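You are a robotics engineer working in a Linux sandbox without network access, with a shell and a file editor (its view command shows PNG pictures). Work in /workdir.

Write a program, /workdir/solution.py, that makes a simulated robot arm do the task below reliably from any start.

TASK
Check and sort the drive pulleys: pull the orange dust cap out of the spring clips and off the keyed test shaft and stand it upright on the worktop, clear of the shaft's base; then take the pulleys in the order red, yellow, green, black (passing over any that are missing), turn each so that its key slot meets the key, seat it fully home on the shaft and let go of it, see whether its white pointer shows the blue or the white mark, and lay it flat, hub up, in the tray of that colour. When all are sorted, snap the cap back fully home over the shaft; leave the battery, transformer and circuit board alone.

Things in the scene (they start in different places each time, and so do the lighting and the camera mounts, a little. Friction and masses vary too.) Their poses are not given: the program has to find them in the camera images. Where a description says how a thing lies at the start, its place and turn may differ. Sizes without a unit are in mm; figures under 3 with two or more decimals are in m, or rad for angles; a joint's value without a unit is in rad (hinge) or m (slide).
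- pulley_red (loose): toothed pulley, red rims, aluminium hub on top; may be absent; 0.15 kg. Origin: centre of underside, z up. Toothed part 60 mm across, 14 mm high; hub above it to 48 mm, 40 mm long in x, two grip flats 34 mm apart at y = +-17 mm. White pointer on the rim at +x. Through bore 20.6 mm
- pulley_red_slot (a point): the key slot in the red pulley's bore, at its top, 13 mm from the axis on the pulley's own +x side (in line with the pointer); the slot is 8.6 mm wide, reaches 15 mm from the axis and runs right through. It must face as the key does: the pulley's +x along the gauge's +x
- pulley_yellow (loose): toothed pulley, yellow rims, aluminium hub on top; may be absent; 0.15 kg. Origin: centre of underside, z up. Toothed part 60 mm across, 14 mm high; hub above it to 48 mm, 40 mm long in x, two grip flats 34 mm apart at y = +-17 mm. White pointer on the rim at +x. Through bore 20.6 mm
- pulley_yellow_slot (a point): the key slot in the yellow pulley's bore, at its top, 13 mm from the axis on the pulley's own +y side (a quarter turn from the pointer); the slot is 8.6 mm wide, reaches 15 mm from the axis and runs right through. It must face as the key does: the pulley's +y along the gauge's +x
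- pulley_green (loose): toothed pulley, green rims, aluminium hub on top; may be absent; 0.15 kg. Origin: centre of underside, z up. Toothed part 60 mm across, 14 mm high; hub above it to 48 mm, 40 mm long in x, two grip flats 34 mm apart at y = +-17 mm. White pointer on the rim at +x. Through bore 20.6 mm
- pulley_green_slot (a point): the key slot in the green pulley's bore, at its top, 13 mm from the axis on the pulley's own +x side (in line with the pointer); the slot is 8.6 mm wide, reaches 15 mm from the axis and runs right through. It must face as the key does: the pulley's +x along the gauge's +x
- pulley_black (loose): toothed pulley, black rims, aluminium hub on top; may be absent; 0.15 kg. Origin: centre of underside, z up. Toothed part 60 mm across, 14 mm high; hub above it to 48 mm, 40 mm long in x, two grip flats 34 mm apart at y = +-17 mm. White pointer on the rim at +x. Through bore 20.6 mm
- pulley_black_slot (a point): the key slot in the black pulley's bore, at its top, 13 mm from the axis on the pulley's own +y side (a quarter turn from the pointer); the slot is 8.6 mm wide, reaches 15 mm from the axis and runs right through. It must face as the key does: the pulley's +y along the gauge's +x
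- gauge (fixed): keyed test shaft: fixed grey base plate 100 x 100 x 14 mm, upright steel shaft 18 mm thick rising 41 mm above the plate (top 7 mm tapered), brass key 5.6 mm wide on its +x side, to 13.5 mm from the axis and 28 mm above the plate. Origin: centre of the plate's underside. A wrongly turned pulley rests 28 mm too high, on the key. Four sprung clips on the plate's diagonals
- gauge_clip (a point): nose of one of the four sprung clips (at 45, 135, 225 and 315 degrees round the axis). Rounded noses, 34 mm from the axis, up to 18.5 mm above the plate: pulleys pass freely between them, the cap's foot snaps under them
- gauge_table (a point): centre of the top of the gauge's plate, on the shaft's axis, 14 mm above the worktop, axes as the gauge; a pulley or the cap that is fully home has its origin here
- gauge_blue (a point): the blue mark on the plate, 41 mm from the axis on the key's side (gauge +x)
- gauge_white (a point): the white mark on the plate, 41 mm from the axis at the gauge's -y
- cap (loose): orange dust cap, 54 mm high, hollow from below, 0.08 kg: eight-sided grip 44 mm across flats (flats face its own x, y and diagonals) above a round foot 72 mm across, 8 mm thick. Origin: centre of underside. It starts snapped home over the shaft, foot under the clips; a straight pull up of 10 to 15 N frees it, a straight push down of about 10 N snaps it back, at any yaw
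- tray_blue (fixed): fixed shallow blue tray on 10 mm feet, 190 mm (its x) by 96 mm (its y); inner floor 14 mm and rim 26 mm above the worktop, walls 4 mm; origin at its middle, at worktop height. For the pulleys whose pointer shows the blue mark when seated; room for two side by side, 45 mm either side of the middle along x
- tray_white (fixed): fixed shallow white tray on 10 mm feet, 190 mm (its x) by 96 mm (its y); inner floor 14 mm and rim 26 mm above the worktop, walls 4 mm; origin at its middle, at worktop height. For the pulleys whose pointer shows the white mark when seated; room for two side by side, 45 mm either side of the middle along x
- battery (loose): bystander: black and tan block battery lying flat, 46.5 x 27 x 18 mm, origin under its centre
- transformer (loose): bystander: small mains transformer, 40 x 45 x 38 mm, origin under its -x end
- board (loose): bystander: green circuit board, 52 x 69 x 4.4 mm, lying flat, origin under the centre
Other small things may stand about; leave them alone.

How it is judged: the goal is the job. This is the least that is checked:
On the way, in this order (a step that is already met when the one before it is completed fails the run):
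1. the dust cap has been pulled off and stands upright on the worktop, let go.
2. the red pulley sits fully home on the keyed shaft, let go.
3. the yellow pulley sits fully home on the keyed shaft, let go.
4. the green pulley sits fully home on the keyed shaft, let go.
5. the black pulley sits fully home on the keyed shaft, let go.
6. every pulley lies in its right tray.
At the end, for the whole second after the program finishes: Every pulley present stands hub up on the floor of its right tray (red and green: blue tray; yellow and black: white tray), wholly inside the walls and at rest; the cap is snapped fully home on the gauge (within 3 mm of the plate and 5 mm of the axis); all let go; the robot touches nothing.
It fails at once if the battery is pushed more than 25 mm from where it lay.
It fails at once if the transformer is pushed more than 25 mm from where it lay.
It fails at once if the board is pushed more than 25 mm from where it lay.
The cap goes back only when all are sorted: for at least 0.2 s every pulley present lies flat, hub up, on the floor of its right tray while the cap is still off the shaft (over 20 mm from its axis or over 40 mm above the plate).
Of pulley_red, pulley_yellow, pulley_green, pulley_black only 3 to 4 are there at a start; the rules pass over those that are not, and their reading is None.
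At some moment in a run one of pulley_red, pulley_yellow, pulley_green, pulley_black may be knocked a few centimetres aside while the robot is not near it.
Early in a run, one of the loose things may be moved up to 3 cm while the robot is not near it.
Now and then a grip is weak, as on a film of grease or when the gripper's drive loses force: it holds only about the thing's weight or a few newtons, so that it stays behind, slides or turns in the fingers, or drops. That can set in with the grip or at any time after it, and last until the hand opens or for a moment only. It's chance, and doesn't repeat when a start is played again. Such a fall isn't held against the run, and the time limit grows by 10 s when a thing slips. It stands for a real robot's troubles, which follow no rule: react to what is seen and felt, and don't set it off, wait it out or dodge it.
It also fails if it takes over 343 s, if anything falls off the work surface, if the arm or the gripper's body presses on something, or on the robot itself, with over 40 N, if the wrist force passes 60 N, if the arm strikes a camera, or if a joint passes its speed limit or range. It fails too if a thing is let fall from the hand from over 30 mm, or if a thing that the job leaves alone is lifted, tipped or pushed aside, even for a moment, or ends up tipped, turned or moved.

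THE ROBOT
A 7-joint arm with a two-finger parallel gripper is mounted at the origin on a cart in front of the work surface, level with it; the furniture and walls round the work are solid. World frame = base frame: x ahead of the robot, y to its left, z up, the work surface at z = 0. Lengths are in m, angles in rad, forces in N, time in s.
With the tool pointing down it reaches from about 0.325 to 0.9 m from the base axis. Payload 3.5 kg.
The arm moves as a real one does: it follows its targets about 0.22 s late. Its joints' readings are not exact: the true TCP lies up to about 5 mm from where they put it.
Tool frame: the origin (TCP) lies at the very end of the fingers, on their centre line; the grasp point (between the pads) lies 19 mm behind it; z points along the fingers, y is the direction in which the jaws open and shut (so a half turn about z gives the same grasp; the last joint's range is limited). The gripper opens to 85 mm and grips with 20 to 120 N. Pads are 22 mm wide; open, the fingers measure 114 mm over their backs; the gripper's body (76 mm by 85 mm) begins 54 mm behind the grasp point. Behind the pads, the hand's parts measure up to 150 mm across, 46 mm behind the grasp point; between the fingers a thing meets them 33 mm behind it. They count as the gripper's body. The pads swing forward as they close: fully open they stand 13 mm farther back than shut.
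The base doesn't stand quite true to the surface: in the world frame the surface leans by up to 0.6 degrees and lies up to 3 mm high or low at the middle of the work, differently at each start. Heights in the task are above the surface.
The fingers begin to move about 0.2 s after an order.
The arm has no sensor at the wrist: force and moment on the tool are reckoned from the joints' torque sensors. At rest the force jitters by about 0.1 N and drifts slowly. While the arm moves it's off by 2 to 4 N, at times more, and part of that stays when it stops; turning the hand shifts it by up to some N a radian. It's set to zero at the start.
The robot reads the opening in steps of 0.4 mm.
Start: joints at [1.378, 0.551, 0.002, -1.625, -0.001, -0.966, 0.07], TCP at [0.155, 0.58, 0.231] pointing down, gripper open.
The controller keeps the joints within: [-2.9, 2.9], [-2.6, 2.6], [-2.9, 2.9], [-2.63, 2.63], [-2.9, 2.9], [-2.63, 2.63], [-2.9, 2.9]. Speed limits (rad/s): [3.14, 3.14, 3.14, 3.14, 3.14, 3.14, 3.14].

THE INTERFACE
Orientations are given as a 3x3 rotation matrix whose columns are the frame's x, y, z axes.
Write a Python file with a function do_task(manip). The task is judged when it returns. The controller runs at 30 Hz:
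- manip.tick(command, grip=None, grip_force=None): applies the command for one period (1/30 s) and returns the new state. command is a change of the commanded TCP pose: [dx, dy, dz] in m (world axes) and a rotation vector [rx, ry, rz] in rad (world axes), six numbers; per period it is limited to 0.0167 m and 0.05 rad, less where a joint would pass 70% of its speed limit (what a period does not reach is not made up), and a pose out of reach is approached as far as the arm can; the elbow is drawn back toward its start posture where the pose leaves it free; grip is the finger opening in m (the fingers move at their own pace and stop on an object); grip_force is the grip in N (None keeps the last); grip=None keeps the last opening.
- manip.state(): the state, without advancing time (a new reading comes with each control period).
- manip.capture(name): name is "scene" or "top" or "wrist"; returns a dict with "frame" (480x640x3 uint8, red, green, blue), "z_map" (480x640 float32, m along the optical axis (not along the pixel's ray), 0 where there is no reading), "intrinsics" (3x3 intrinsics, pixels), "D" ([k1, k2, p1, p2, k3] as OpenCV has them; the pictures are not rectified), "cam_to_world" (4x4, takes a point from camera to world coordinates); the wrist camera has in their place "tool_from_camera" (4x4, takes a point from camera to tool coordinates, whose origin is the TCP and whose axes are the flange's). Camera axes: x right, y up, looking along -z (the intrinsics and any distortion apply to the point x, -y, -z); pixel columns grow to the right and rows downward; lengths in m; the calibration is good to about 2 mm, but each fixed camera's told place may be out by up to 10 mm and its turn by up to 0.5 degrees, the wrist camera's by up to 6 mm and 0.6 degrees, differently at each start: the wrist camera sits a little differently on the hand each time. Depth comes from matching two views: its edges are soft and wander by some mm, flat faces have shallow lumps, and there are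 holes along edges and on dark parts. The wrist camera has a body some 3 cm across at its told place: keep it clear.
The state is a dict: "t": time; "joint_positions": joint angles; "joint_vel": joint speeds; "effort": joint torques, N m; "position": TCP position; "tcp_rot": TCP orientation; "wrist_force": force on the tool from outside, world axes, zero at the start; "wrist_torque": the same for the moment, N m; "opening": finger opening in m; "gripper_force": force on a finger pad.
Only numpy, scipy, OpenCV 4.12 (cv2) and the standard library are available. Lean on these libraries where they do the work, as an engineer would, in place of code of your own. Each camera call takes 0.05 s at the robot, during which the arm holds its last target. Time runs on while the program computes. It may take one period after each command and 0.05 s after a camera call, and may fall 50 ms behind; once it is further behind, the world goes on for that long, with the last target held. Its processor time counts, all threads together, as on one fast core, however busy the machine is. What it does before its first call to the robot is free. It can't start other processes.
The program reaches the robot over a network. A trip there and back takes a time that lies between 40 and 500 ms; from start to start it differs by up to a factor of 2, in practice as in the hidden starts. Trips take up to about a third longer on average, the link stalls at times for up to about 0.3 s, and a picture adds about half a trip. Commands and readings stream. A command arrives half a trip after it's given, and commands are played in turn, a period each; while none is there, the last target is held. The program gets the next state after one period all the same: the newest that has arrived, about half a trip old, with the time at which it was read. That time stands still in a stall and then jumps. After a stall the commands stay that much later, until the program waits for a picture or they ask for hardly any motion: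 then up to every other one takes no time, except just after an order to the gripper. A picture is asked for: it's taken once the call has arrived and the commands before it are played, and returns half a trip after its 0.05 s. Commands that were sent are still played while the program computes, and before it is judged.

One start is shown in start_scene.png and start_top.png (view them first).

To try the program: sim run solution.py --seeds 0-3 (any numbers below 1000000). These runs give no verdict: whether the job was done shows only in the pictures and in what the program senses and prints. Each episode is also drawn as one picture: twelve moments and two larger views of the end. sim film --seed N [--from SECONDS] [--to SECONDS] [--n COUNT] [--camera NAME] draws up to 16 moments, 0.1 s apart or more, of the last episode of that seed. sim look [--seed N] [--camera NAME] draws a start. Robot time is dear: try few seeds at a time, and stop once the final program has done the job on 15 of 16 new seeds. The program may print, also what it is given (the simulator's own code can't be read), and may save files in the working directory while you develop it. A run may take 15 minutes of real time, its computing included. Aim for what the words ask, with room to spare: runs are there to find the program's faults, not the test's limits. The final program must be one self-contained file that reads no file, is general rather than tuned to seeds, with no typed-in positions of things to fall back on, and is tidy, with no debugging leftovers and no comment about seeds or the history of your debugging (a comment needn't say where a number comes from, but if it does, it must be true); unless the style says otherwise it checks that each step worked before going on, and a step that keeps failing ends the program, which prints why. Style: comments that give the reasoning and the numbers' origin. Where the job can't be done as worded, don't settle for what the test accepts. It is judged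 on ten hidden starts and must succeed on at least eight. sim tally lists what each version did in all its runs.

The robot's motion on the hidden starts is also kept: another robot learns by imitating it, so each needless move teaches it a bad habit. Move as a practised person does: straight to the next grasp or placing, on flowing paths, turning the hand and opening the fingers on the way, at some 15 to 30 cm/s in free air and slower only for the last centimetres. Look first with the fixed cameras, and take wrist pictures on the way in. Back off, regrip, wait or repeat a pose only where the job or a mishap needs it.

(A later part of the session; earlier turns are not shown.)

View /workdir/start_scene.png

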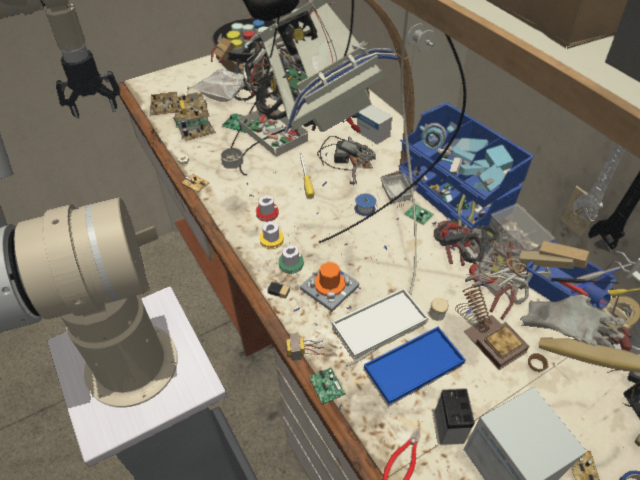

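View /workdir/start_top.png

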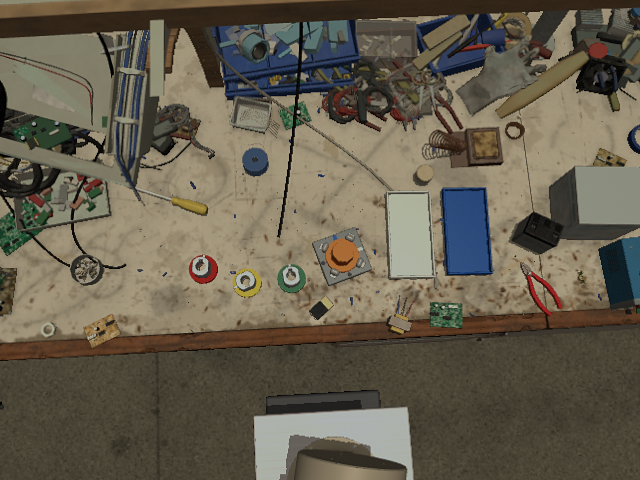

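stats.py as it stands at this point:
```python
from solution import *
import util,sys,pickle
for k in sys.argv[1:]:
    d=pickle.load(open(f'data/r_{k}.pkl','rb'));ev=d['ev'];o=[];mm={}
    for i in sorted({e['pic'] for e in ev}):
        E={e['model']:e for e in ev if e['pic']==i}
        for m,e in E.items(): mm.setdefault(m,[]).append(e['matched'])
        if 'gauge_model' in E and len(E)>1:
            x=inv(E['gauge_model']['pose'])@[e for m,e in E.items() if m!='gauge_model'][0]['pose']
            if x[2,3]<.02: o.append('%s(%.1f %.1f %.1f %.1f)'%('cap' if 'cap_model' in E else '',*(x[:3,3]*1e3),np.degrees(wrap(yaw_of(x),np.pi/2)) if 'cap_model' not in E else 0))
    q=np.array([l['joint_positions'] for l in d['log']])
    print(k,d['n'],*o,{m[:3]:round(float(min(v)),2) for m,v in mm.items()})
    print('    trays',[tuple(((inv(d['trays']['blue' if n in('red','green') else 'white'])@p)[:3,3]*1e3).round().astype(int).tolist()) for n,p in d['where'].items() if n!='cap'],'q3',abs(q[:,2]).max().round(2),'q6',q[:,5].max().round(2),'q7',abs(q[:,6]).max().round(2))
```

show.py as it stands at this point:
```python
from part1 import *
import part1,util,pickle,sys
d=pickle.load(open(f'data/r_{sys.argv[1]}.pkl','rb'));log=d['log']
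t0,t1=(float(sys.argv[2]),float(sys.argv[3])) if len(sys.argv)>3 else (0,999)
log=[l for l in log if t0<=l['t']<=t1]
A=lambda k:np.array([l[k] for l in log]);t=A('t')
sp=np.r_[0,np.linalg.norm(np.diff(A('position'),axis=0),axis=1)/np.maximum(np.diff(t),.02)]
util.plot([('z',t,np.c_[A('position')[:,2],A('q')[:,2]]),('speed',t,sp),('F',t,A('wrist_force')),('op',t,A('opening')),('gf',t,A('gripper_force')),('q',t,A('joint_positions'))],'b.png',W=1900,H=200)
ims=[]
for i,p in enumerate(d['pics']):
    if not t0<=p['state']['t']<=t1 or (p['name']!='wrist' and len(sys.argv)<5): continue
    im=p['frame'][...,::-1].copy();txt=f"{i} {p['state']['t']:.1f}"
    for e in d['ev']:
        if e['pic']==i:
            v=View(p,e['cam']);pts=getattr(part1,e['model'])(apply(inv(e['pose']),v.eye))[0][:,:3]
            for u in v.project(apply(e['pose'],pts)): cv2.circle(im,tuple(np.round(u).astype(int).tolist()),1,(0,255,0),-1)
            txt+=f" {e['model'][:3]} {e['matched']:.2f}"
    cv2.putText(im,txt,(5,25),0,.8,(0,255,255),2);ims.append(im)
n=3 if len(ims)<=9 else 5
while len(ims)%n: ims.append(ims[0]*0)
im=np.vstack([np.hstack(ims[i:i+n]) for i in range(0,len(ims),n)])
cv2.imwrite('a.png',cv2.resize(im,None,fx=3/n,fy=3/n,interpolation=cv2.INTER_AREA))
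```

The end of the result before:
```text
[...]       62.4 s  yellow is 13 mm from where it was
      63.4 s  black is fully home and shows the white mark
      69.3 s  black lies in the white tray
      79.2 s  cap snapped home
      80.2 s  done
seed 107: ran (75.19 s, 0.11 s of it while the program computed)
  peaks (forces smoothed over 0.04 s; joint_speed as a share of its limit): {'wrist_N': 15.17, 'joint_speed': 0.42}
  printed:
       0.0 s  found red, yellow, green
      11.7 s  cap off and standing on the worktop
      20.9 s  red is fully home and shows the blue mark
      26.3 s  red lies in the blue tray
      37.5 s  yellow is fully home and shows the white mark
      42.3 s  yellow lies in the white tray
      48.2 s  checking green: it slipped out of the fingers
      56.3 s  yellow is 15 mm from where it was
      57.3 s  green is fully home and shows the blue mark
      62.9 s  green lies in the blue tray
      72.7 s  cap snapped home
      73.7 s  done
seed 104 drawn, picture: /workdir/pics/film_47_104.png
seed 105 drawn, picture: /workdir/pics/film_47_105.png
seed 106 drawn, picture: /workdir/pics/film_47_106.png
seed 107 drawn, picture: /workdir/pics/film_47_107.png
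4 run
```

```bash
cd /workdir && cat > ends.py <<'E'
import cv2,sys,numpy as np
rows=[]
for f in sys.argv[1:]:
    im=cv2.imread(f);b=im[675:]
    x=np.hstack([cv2.resize(b[:,:600],(400,300)),cv2.resize(b[110:335,700:1150],(600,300))])
    cv2.putText(x,f[-7:-4],(420,30),0,1,(0,0,255),2);rows.append(x)
cv2.imwrite('ends.png',np.vstack(rows))
E
python3 ends.py pics/film_47_10[4-7].png; sim film --seed 106 --from 28 --to 51 --n 16
```

View /workdir/ends.png

```text
picture: /workdir/pics/part_6_106.png
```

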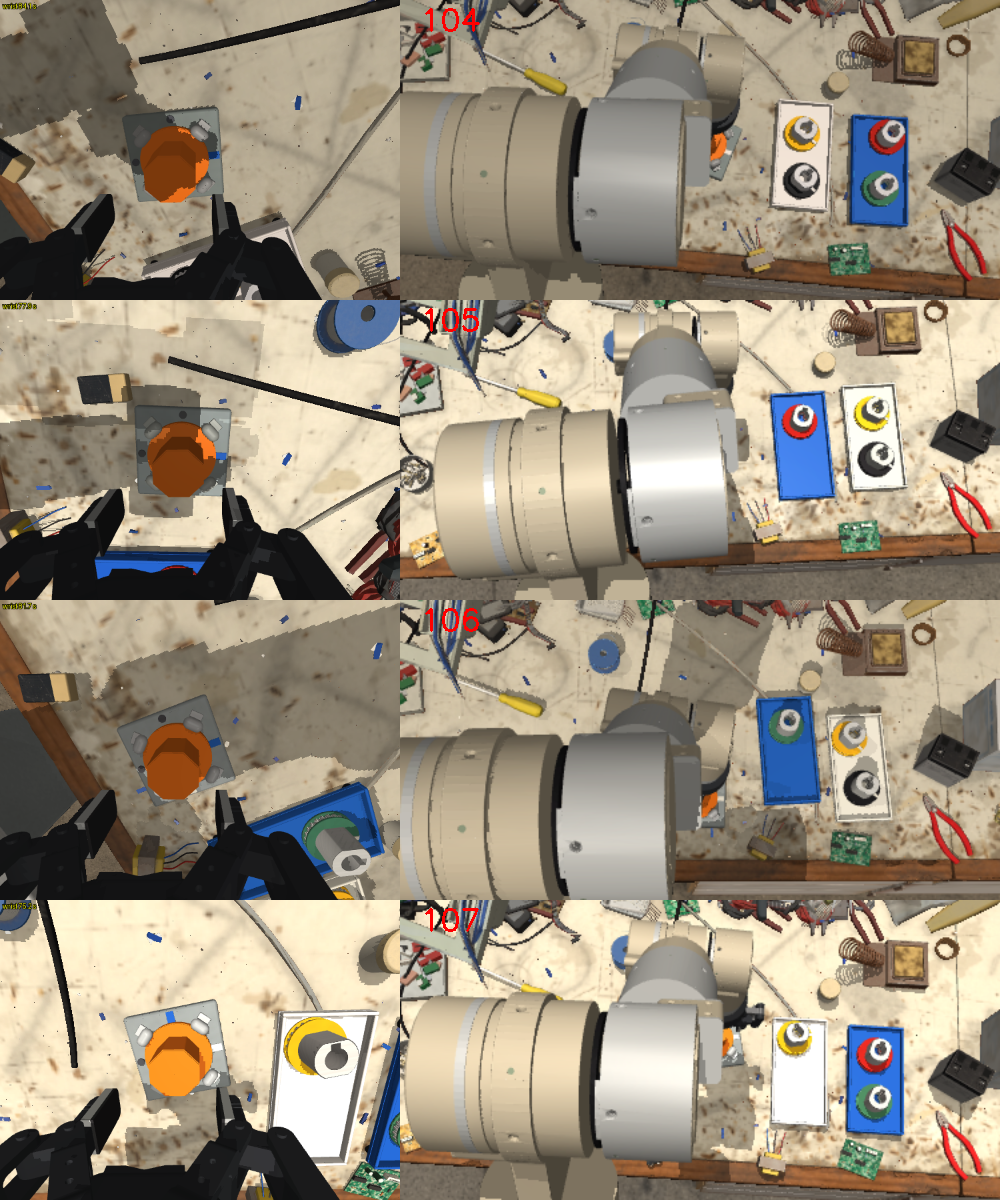

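View /workdir/pics/part_6_106.png

```bash
cd /workdir && sim run dev.py --seeds 106 | tee o.txt; K=$(grep -o 'id [0-9]*' o.txt | cut -c4-); python3 stats.py $K; python3 show.py $K
```

View /workdir/b.png

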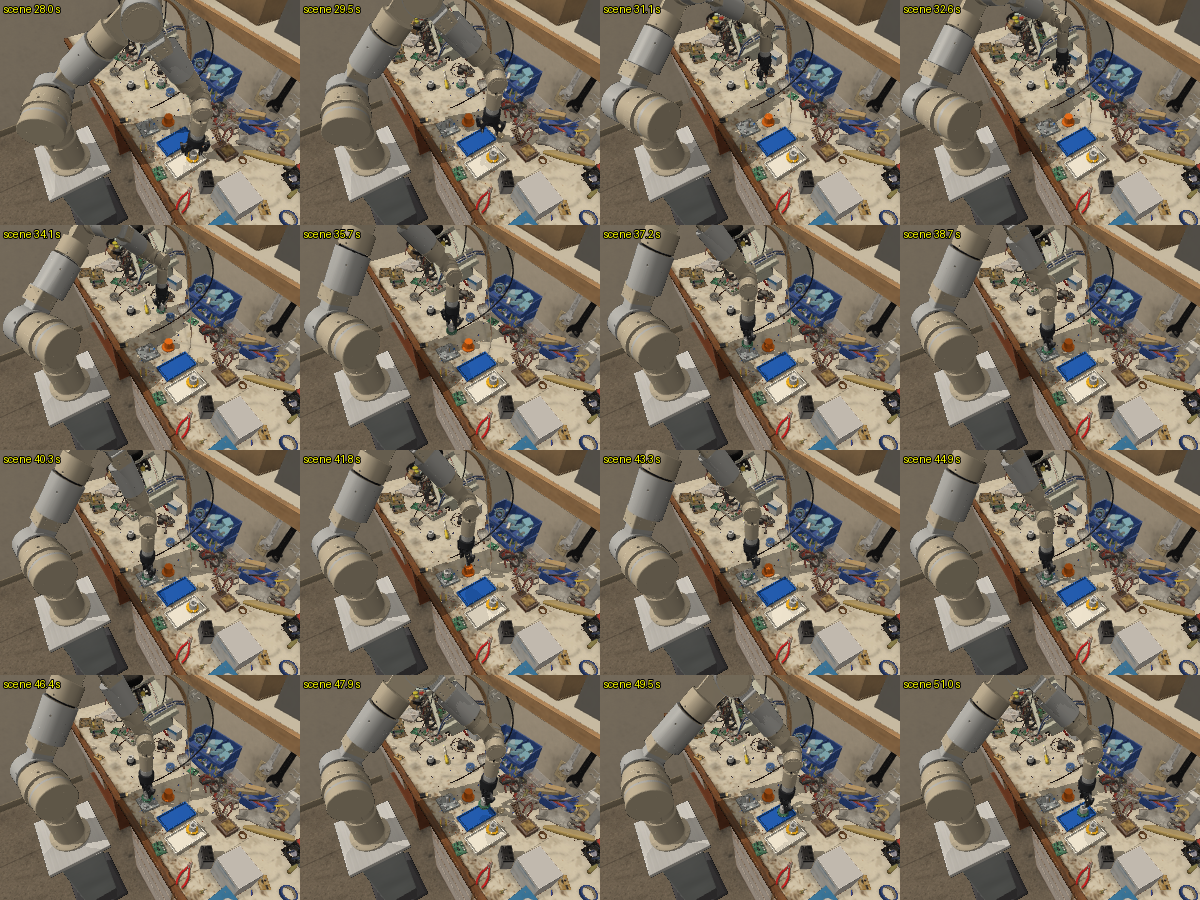

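```text
seed 106: ran (82.41 s, 0.17 s of it while the program computed)
  peaks (forces smoothed over 0.04 s; joint_speed as a share of its limit): {'wrist_N': 22.67, 'joint_speed': 0.48}
  printed:
    id 1753733
       0.0 s  found yellow, green, black
      11.6 s  cap off and standing on the worktop
      22.5 s  yellow is fully home and shows the white mark
      28.4 s  yellow lies in the white tray
      42.9 s  green is fully home and shows the blue mark
      50.8 s  green lies in the blue tray
      62.9 s  yellow is 13 mm from where it was
      63.8 s  black is fully home and shows the white mark
      69.8 s  black lies in the white tray
      79.9 s  cap snapped home
      80.8 s  done
seed 106 drawn, picture: /workdir/pics/film_48_106.png
1 run
1753733 36 cap(-0.2 -0.2 0.3 0.0) (-0.9 0.0 0.1 -0.7) (-0.5 -0.4 0.1 2.7) (-1.4 0.5 -0.1 -1.8) cap(-0.6 -0.1 -0.1 0.0) {'cap': 0.84, 'gau': 0.81, 'pul': 0.78}
    trays [(46, 0, 14), (-34, 0, 13), (52, 11, 14)] q3 0.45 q6 -0.22 q7 2.87
```

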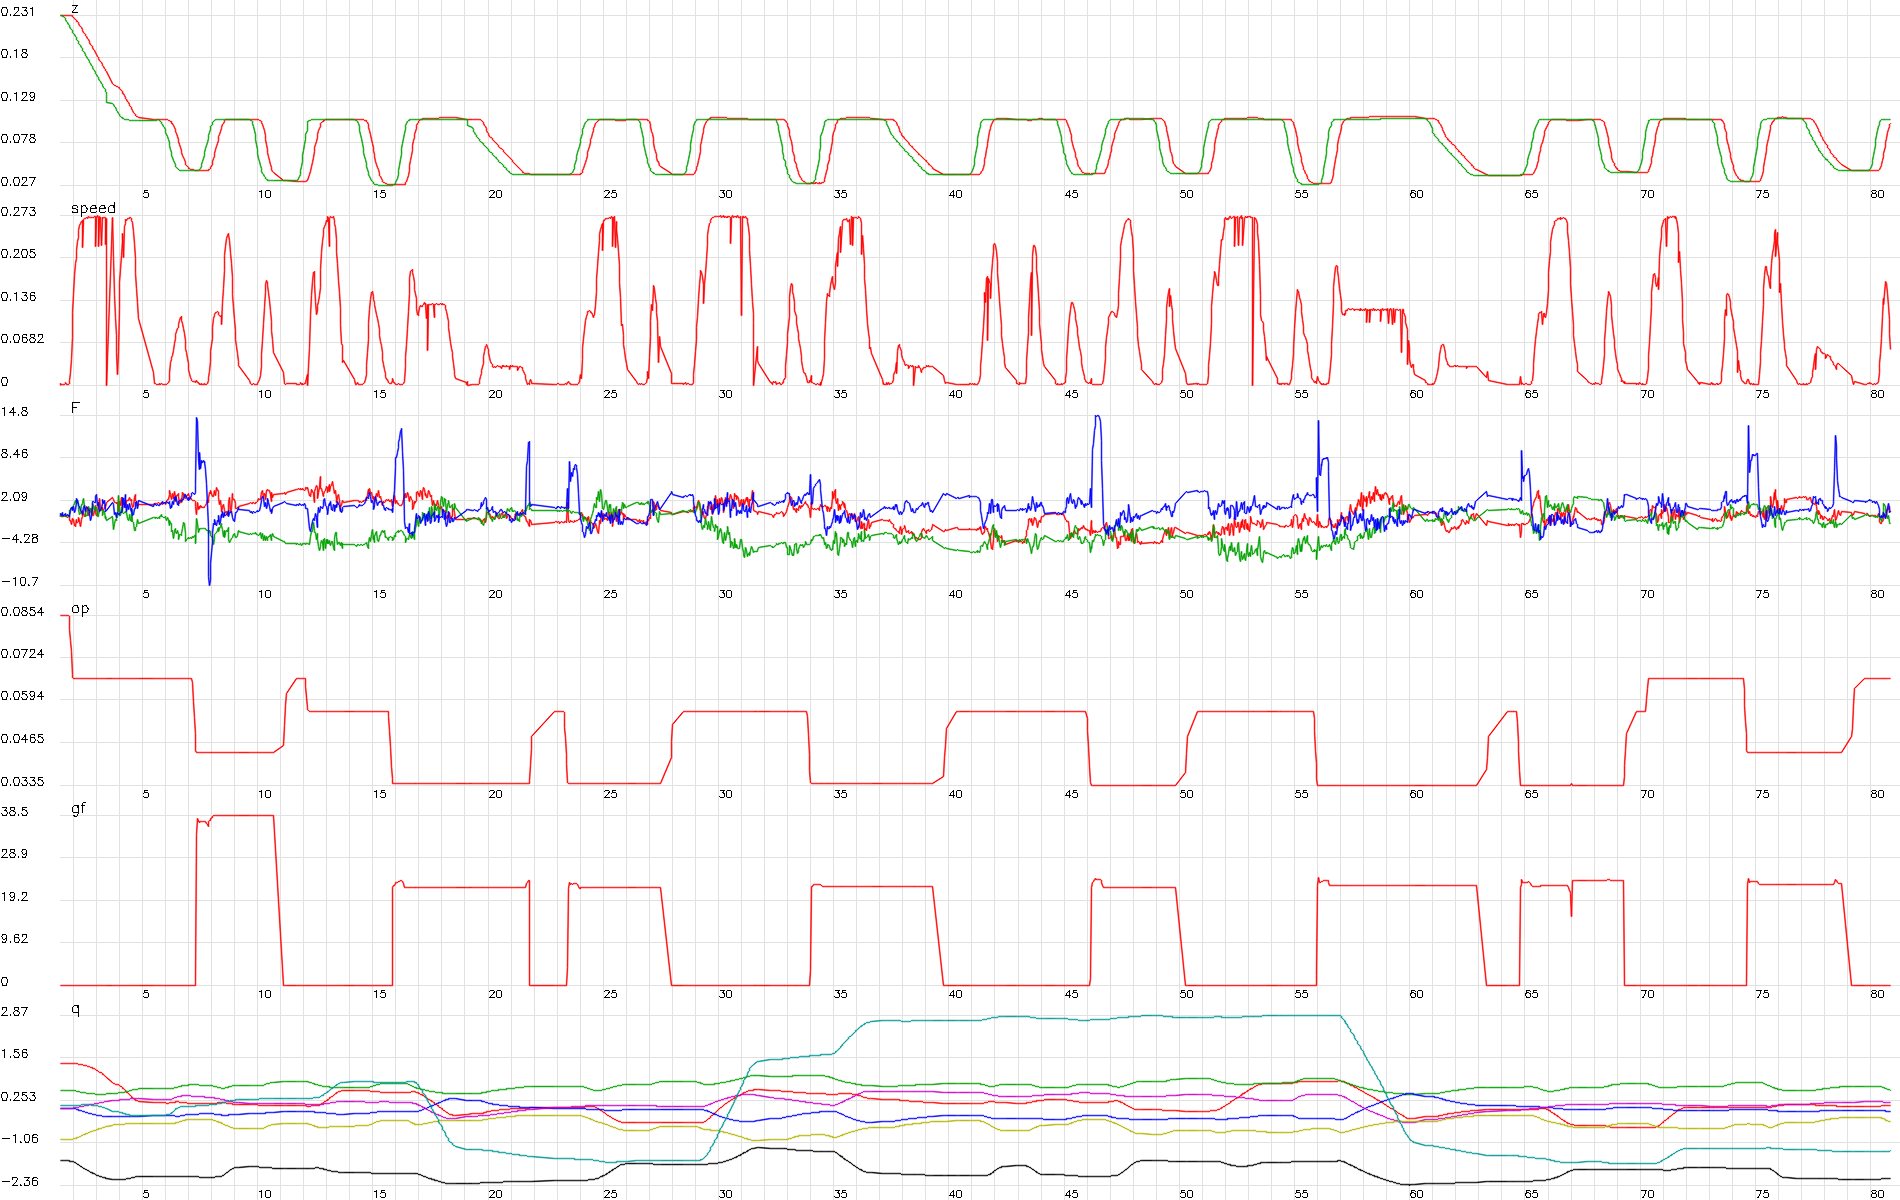

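```bash
cd /workdir && sim run solution.py --seeds 108-111
```

```text
seed 108: ran (88.62 s, 0.19 s of it while the program computed)
  peaks (forces smoothed over 0.04 s; joint_speed as a share of its limit): {'wrist_N': 11.92, 'joint_speed': 0.52}
  printed:
       0.0 s  found red, yellow, green, black
      11.0 s  cap off and standing on the worktop
      20.7 s  red is fully home and shows the blue mark
      26.0 s  red lies in the blue tray
      37.9 s  yellow is fully home and shows the white mark
      43.1 s  yellow lies in the white tray
      53.7 s  yellow is 11 mm from where it was
      54.6 s  green is fully home and shows the blue mark
      59.9 s  green lies in the blue tray
      71.4 s  black is fully home and shows the white mark
      76.6 s  black lies in the white tray
      86.1 s  cap snapped home
      87.1 s  done
seed 109: ran (92.44 s, 0.21 s of it while the program computed)
  peaks (forces smoothed over 0.04 s; joint_speed as a share of its limit): {'wrist_N': 10.37, 'joint_speed': 0.51}
  printed:
       0.0 s  found red, yellow, green, black
      10.8 s  cap off and standing on the worktop
      23.4 s  red is fully home and shows the blue mark
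      27.6 s  green is 29 mm from where it was
      28.4 s  red lies in the blue tray
      39.6 s  yellow is fully home and shows the white mark
      45.6 s  yellow lies in the white tray
      57.7 s  green is fully home and shows the blue mark
      62.8 s  green lies in the blue tray
      74.4 s  black is fully home and shows the white mark
      80.2 s  black lies in the white tray
      89.9 s  cap snapped home
      90.9 s  done
seed 110: ran (92.33 s, 0.25 s of it while the program computed)
  peaks (forces smoothed over 0.04 s; joint_speed as a share of its limit): {'wrist_N': 16.92, 'joint_speed': 0.5}
  printed:
       0.0 s  found red, yellow, green, black
       7.7 s  taking off cap: it slipped out of the fingers
      14.9 s  cap off and standing on the worktop
      25.9 s  red is fully home and shows the blue mark
      31.9 s  red lies in the blue tray
      43.7 s  yellow is fully home and shows the white mark
      49.0 s  yellow lies in the white tray
      59.5 s  green is fully home and shows the blue mark
      64.8 s  green lies in the blue tray
      75.6 s  black is fully home and shows the white mark
      80.6 s  black lies in the white tray
      89.8 s  cap snapped home
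      90.8 s  done
seed 111: ran (74.64 s, 0.17 s of it while the program computed)
  peaks (forces smoothed over 0.04 s; joint_speed as a share of its limit): {'wrist_N': 14.93, 'joint_speed': 0.32}
  printed:
       0.0 s  found red, yellow, black
      11.6 s  cap off and standing on the worktop
      23.3 s  red is fully home and shows the blue mark
      29.0 s  red lies in the blue tray
      39.3 s  red is 19 mm from where it was
      40.3 s  yellow is fully home and shows the white mark
      45.6 s  yellow lies in the white tray
      56.5 s  black is fully home and shows the white mark
      61.7 s  black lies in the white tray
      72.1 s  cap snapped home
      73.1 s  done
seed 108 drawn, picture: /workdir/pics/film_52_108.png
seed 109 drawn, picture: /workdir/pics/film_52_109.png
seed 110 drawn, picture: /workdir/pics/film_52_110.png
seed 111 drawn, picture: /workdir/pics/film_52_111.png
4 run
```

```bash
cd /workdir && python3 ends.py pics/film_52_108.png pics/film_52_109.png pics/film_52_11[01].png; sim run solution.py --seeds 112-115
```

View /workdir/ends.png

```text
seed 112: ran (73.93 s, 0.19 s of it while the program computed)
  peaks (forces smoothed over 0.04 s; joint_speed as a share of its limit): {'wrist_N': 10.76, 'joint_speed': 0.37}
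  printed:
       0.0 s  found red, green, black
      11.1 s  cap off and standing on the worktop
      15.7 s  checking red: it slipped out of the fingers
      24.9 s  red is fully home and shows the blue mark
      29.9 s  red lies in the blue tray
      39.8 s  green is fully home and shows the blue mark
      44.7 s  green lies in the blue tray
      54.5 s  red is 11 mm from where it was
      55.2 s  black is fully home and shows the white mark
      60.7 s  black lies in the white tray
      71.5 s  cap snapped home
      72.5 s  done
seed 113: ran (89.03 s, 0.19 s of it while the program computed)
  peaks (forces smoothed over 0.04 s; joint_speed as a share of its limit): {'wrist_N': 11.7, 'joint_speed': 0.47}
  printed:
       0.0 s  found red, yellow, green, black
      10.5 s  cap off and standing on the worktop
      20.3 s  red is fully home and shows the blue mark
      25.3 s  black is 24 mm from where it was
      26.1 s  red lies in the blue tray
      38.8 s  yellow is fully home and shows the white mark
      43.8 s  yellow lies in the white tray
      54.9 s  green is fully home and shows the blue mark
      60.1 s  green lies in the blue tray
      72.4 s  black is fully home and shows the white mark
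      77.3 s  black lies in the white tray
      86.5 s  cap snapped home
      87.5 s  done
seed 114: ran (88.12 s, 0.19 s of it while the program computed)
  peaks (forces smoothed over 0.04 s; joint_speed as a share of its limit): {'wrist_N': 14.48, 'joint_speed': 0.34}
  printed:
       0.0 s  found red, yellow, green, black
      11.1 s  cap off and standing on the worktop
      21.0 s  red is fully home and shows the blue mark
      25.9 s  red lies in the blue tray
      36.2 s  yellow is fully home and shows the white mark
      41.9 s  yellow lies in the white tray
      54.0 s  green is fully home and shows the blue mark
      58.8 s  green lies in the blue tray
      69.5 s  black is fully home and shows the white mark
      75.4 s  black lies in the white tray
      85.6 s  cap snapped home
      86.6 s  done
seed 115: ran (94.1 s, 0.21 s of it while the program computed)
  peaks (forces smoothed over 0.04 s; joint_speed as a share of its limit): {'wrist_N': 11.33, 'joint_speed': 0.53}
  printed:
       0.0 s  found red, yellow, green, black
      10.7 s  cap off and standing on the worktop
      16.5 s  checking red: it slipped out of the fingers
      20.4 s  checking red: it slipped out of the fingers
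      29.7 s  red is fully home and shows the blue mark
      35.1 s  red lies in the blue tray
      44.9 s  red is 17 mm from where it was
      45.7 s  yellow is fully home and shows the white mark
      50.7 s  yellow lies in the white tray
      60.3 s  green is fully home and shows the blue mark
      65.6 s  green lies in the blue tray
      77.8 s  black is fully home and shows the white mark
      82.7 s  black lies in the white tray
      91.6 s  cap snapped home
      92.6 s  done
seed 112 drawn, picture: /workdir/pics/film_56_112.png
seed 113 drawn, picture: /workdir/pics/film_56_113.png
seed 114 drawn, picture: /workdir/pics/film_56_114.png
seed 115 drawn, picture: /workdir/pics/film_56_115.png
4 run
```

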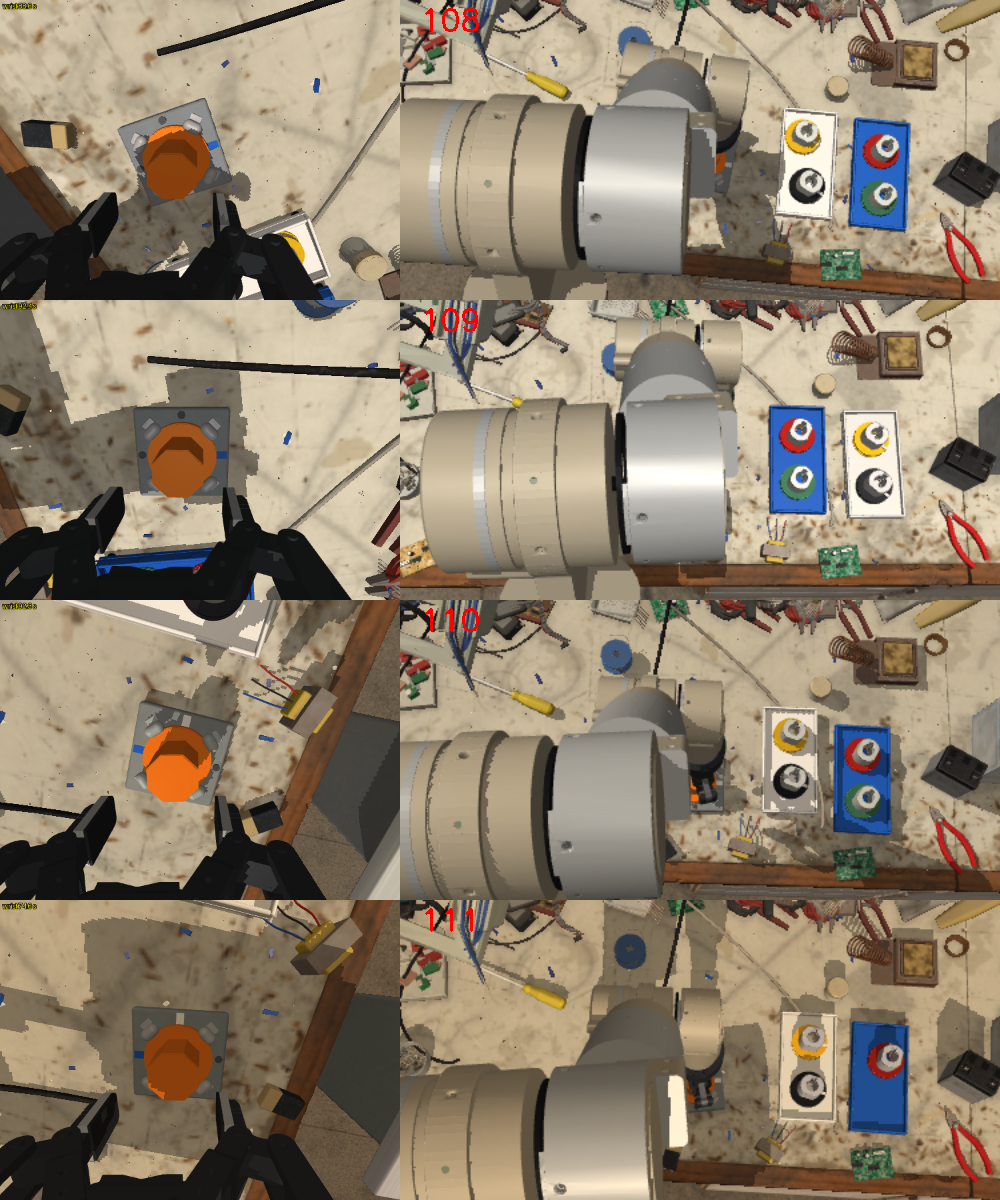

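```bash
cd /workdir && sim run solution.py --seeds 116-119; python3 ends.py pics/film_56_11[2-5].png; cp ends.png ends1.png; python3 ends.py pics/film_*_11[6-9].png; python3 -c "
import cv2,numpy as np
cv2.imwrite('ends.png',np.hstack([cv2.imread('ends1.png'),cv2.imread('ends.png')]))"; sim tally | tail -9
```

View /workdir/ends.png

```text
seed 116: ran (87.65 s, 0.17 s of it while the program computed)
  peaks (forces smoothed over 0.04 s; joint_speed as a share of its limit): {'wrist_N': 14.34, 'joint_speed': 0.51}
  printed:
       0.0 s  found red, yellow, green, black
      10.7 s  cap off and standing on the worktop
      22.2 s  red is fully home and shows the blue mark
      27.8 s  red lies in the blue tray
      38.9 s  yellow is fully home and shows the white mark
      43.9 s  green is 68 mm from where it was
      44.5 s  yellow lies in the white tray
      55.2 s  green is fully home and shows the blue mark
      60.5 s  green lies in the blue tray
      71.0 s  black is fully home and shows the white mark
      76.2 s  black lies in the white tray
      85.2 s  cap snapped home
      86.2 s  done
seed 117: ran (93.71 s, 0.26 s of it while the program computed)
  peaks (forces smoothed over 0.04 s; joint_speed as a share of its limit): {'wrist_N': 14.67, 'joint_speed': 0.31}
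  printed:
       0.0 s  found red, yellow, green, black
       7.2 s  taking off cap: it slipped out of the fingers
      13.9 s  cap off and standing on the worktop
      23.9 s  red is fully home and shows the blue mark
      29.0 s  red lies in the blue tray
      42.4 s  yellow is fully home and shows the white mark
      47.2 s  yellow lies in the white tray
      57.1 s  red is 11 mm from where it was
      57.8 s  green is fully home and shows the blue mark
      59.3 s  sorting green: it slipped out of the fingers
      66.4 s  green lies in the blue tray
      77.3 s  black is fully home and shows the white mark
      82.2 s  black lies in the white tray
      91.3 s  cap snapped home
      92.2 s  done
seed 118: ran (90.43 s, 0.18 s of it while the program computed)
  peaks (forces smoothed over 0.04 s; joint_speed as a share of its limit): {'wrist_N': 11.22, 'joint_speed': 0.48}
  printed:
       0.0 s  found red, yellow, green, black
      10.8 s  cap off and standing on the worktop
      21.2 s  red is fully home and shows the blue mark
      25.7 s  red lies in the blue tray
      36.6 s  yellow is fully home and shows the white mark
      42.1 s  yellow lies in the white tray
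      48.1 s  checking green: it slipped out of the fingers
      57.5 s  green is fully home and shows the blue mark
      62.1 s  green lies in the blue tray
      72.2 s  black is fully home and shows the white mark
      77.7 s  black lies in the white tray
      88.0 s  cap snapped home
      89.0 s  done
seed 119: ran (82.05 s, 0.17 s of it while the program computed)
  peaks (forces smoothed over 0.04 s; joint_speed as a share of its limit): {'wrist_N': 20.68, 'joint_speed': 0.5}
  printed:
       0.0 s  found red, yellow, black
      11.4 s  cap off and standing on the worktop
      22.8 s  red is fully home and shows the blue mark
      28.0 s  red lies in the blue tray
      39.5 s  yellow is fully home and shows the white mark
      45.6 s  yellow lies in the white tray
      57.2 s  yellow is 13 mm from where it was
      58.2 s  black is fully home and shows the white mark
      60.5 s  sorting black: it slipped out of the fingers
      69.0 s  black lies in the white tray
      79.5 s  cap snapped home
      80.5 s  done
seed 116 drawn, picture: /workdir/pics/film_60_116.png
seed 117 drawn, picture: /workdir/pics/film_60_117.png
seed 118 drawn, picture: /workdir/pics/film_60_118.png
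seed 119 drawn, picture: /workdir/pics/film_60_119.png
4 run
version 13, drop.py: 2 runs, on seeds 7,12; peak wrist force 11 N, highest fall 19 mm, largest shift of a thing to be left alone 0 mm
version 14, drop.py: 2 runs, on seeds 7,12; peak wrist force 11 N, highest fall 37 mm, largest shift of a thing to be left alone 0 mm
version 15, dev.py: 4 runs, on seeds 1,6,8,14; peak wrist force 12 N, highest fall 0 mm, largest shift of a thing to be left alone 0 mm
version 16, drop.py: 1 runs, on seeds 7; peak wrist force 10 N, highest fall 19 mm, largest shift of a thing to be left alone 0 mm
version 17, solution.py: 4 runs, on seeds 100-103; peak wrist force 21 N, highest fall 0 mm, largest shift of a thing to be left alone 0 mm
version 18, dev.py: 1 runs, on seeds 101; peak wrist force 15 N, highest fall 0 mm, largest shift of a thing to be left alone 0 mm
version 19, blind.py: 1 runs, on seeds 101; peak wrist force 12 N, highest fall 0 mm, largest shift of a thing to be left alone 0 mm
version 20, solution.py as it stands: 16 runs, on seeds 104-119; peak wrist force 25 N, highest fall 0 mm, largest shift of a thing to be left alone 0 mm
version 21, dev.py: 1 runs, on seeds 106; peak wrist force 23 N, highest fall 0 mm, largest shift of a thing to be left alone 0 mm
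```

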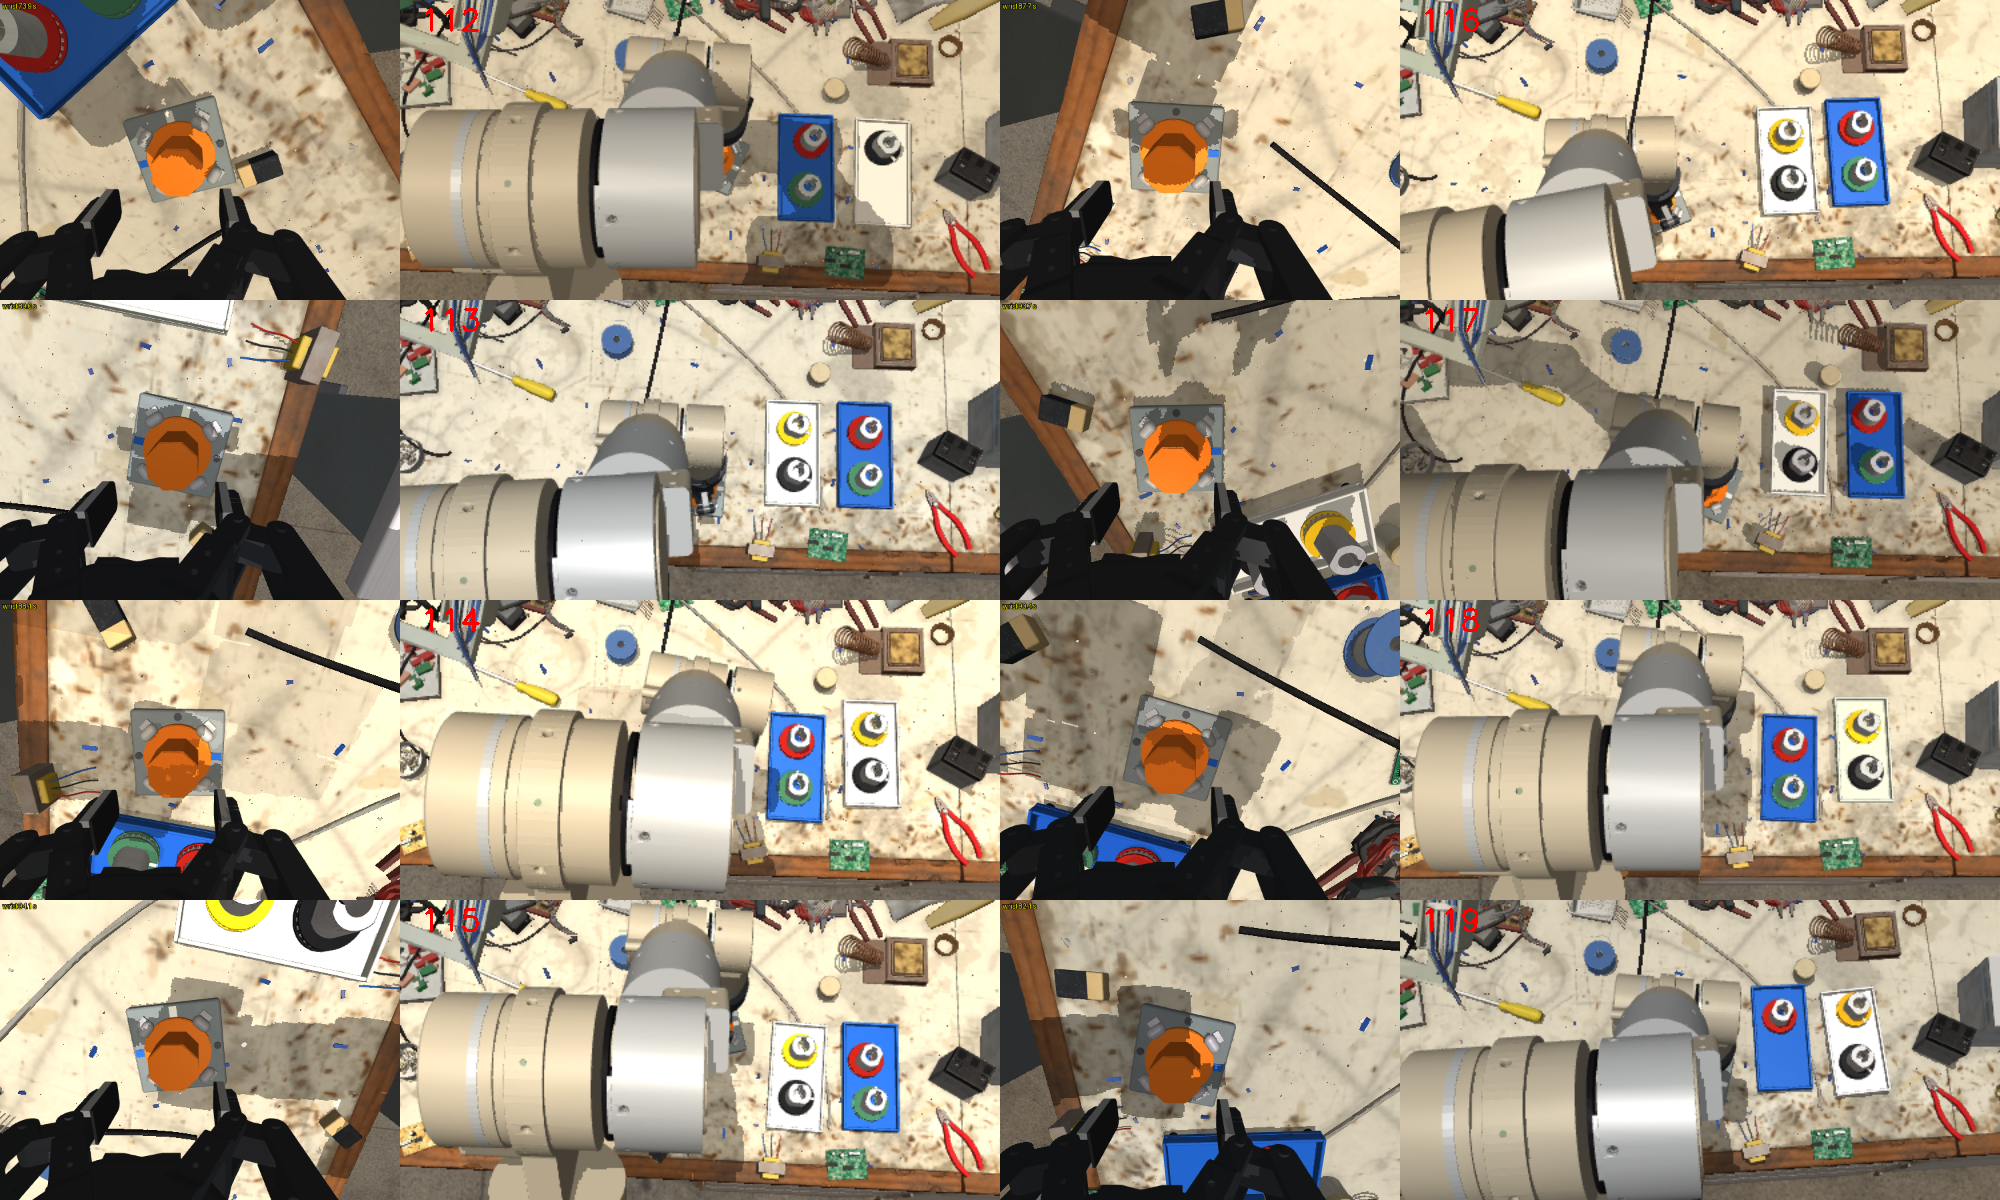

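```bash
cd /workdir && for s in 105 106 107 111 112 119; do sim look --seed $s --camera top; done | tee o.txt; python3 - <<'E'
import re,cv2,numpy as np
fs=re.findall(r'/workdir/\S+png',open('o.txt').read());ims=[cv2.imread(f) for f in fs];print([i.shape for i in ims])
cv2.imwrite('ends.png',np.vstack([np.hstack(ims[:3]),np.hstack(ims[3:6])]))
E
cat part1.py part2.py | cmp - solution.py; grep -nE "seed|open\(['\"]|pickle|debug" solution.py; wc -l solution.py
```

View /workdir/ends.png

```text
picture: /workdir/pics/look_5.png
picture: /workdir/pics/look_6.png
picture: /workdir/pics/look_7.png
picture: /workdir/pics/look_8.png
picture: /workdir/pics/look_9.png
picture: /workdir/pics/look_10.png
[(480, 640, 3), (480, 640, 3), (480, 640, 3), (480, 640, 3), (480, 640, 3), (480, 640, 3)]
1434 solution.py
```

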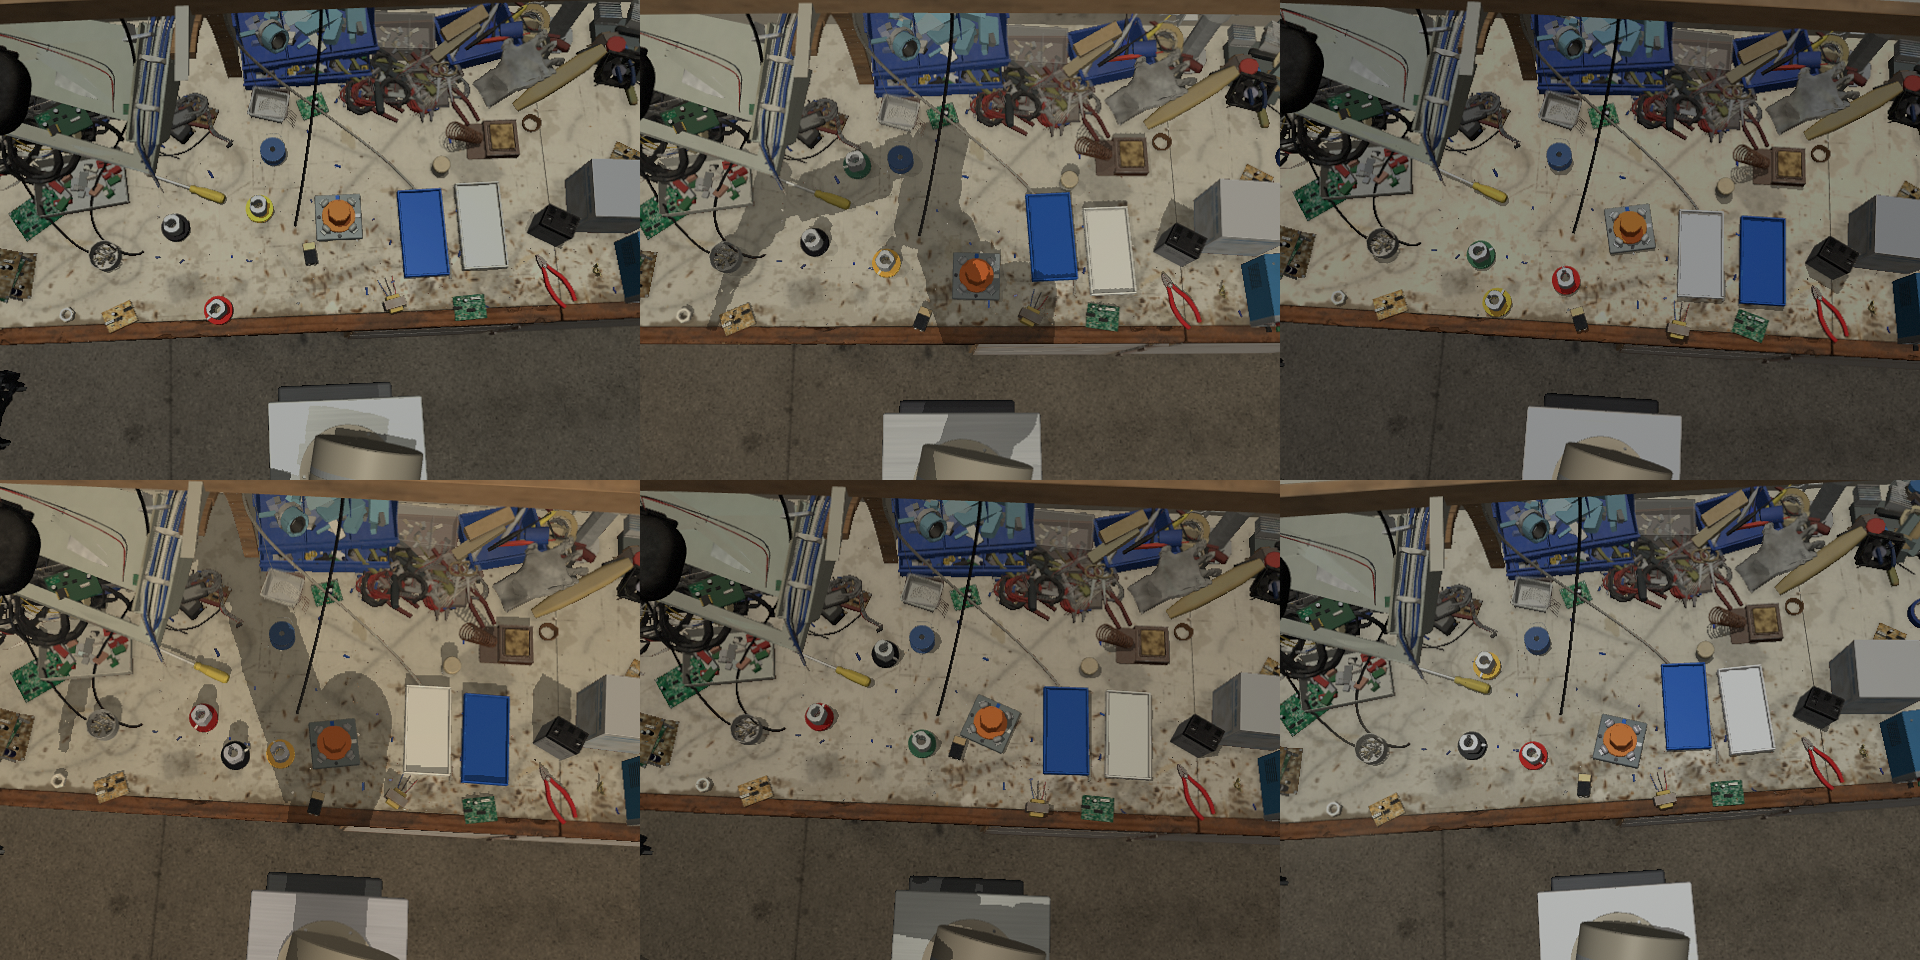

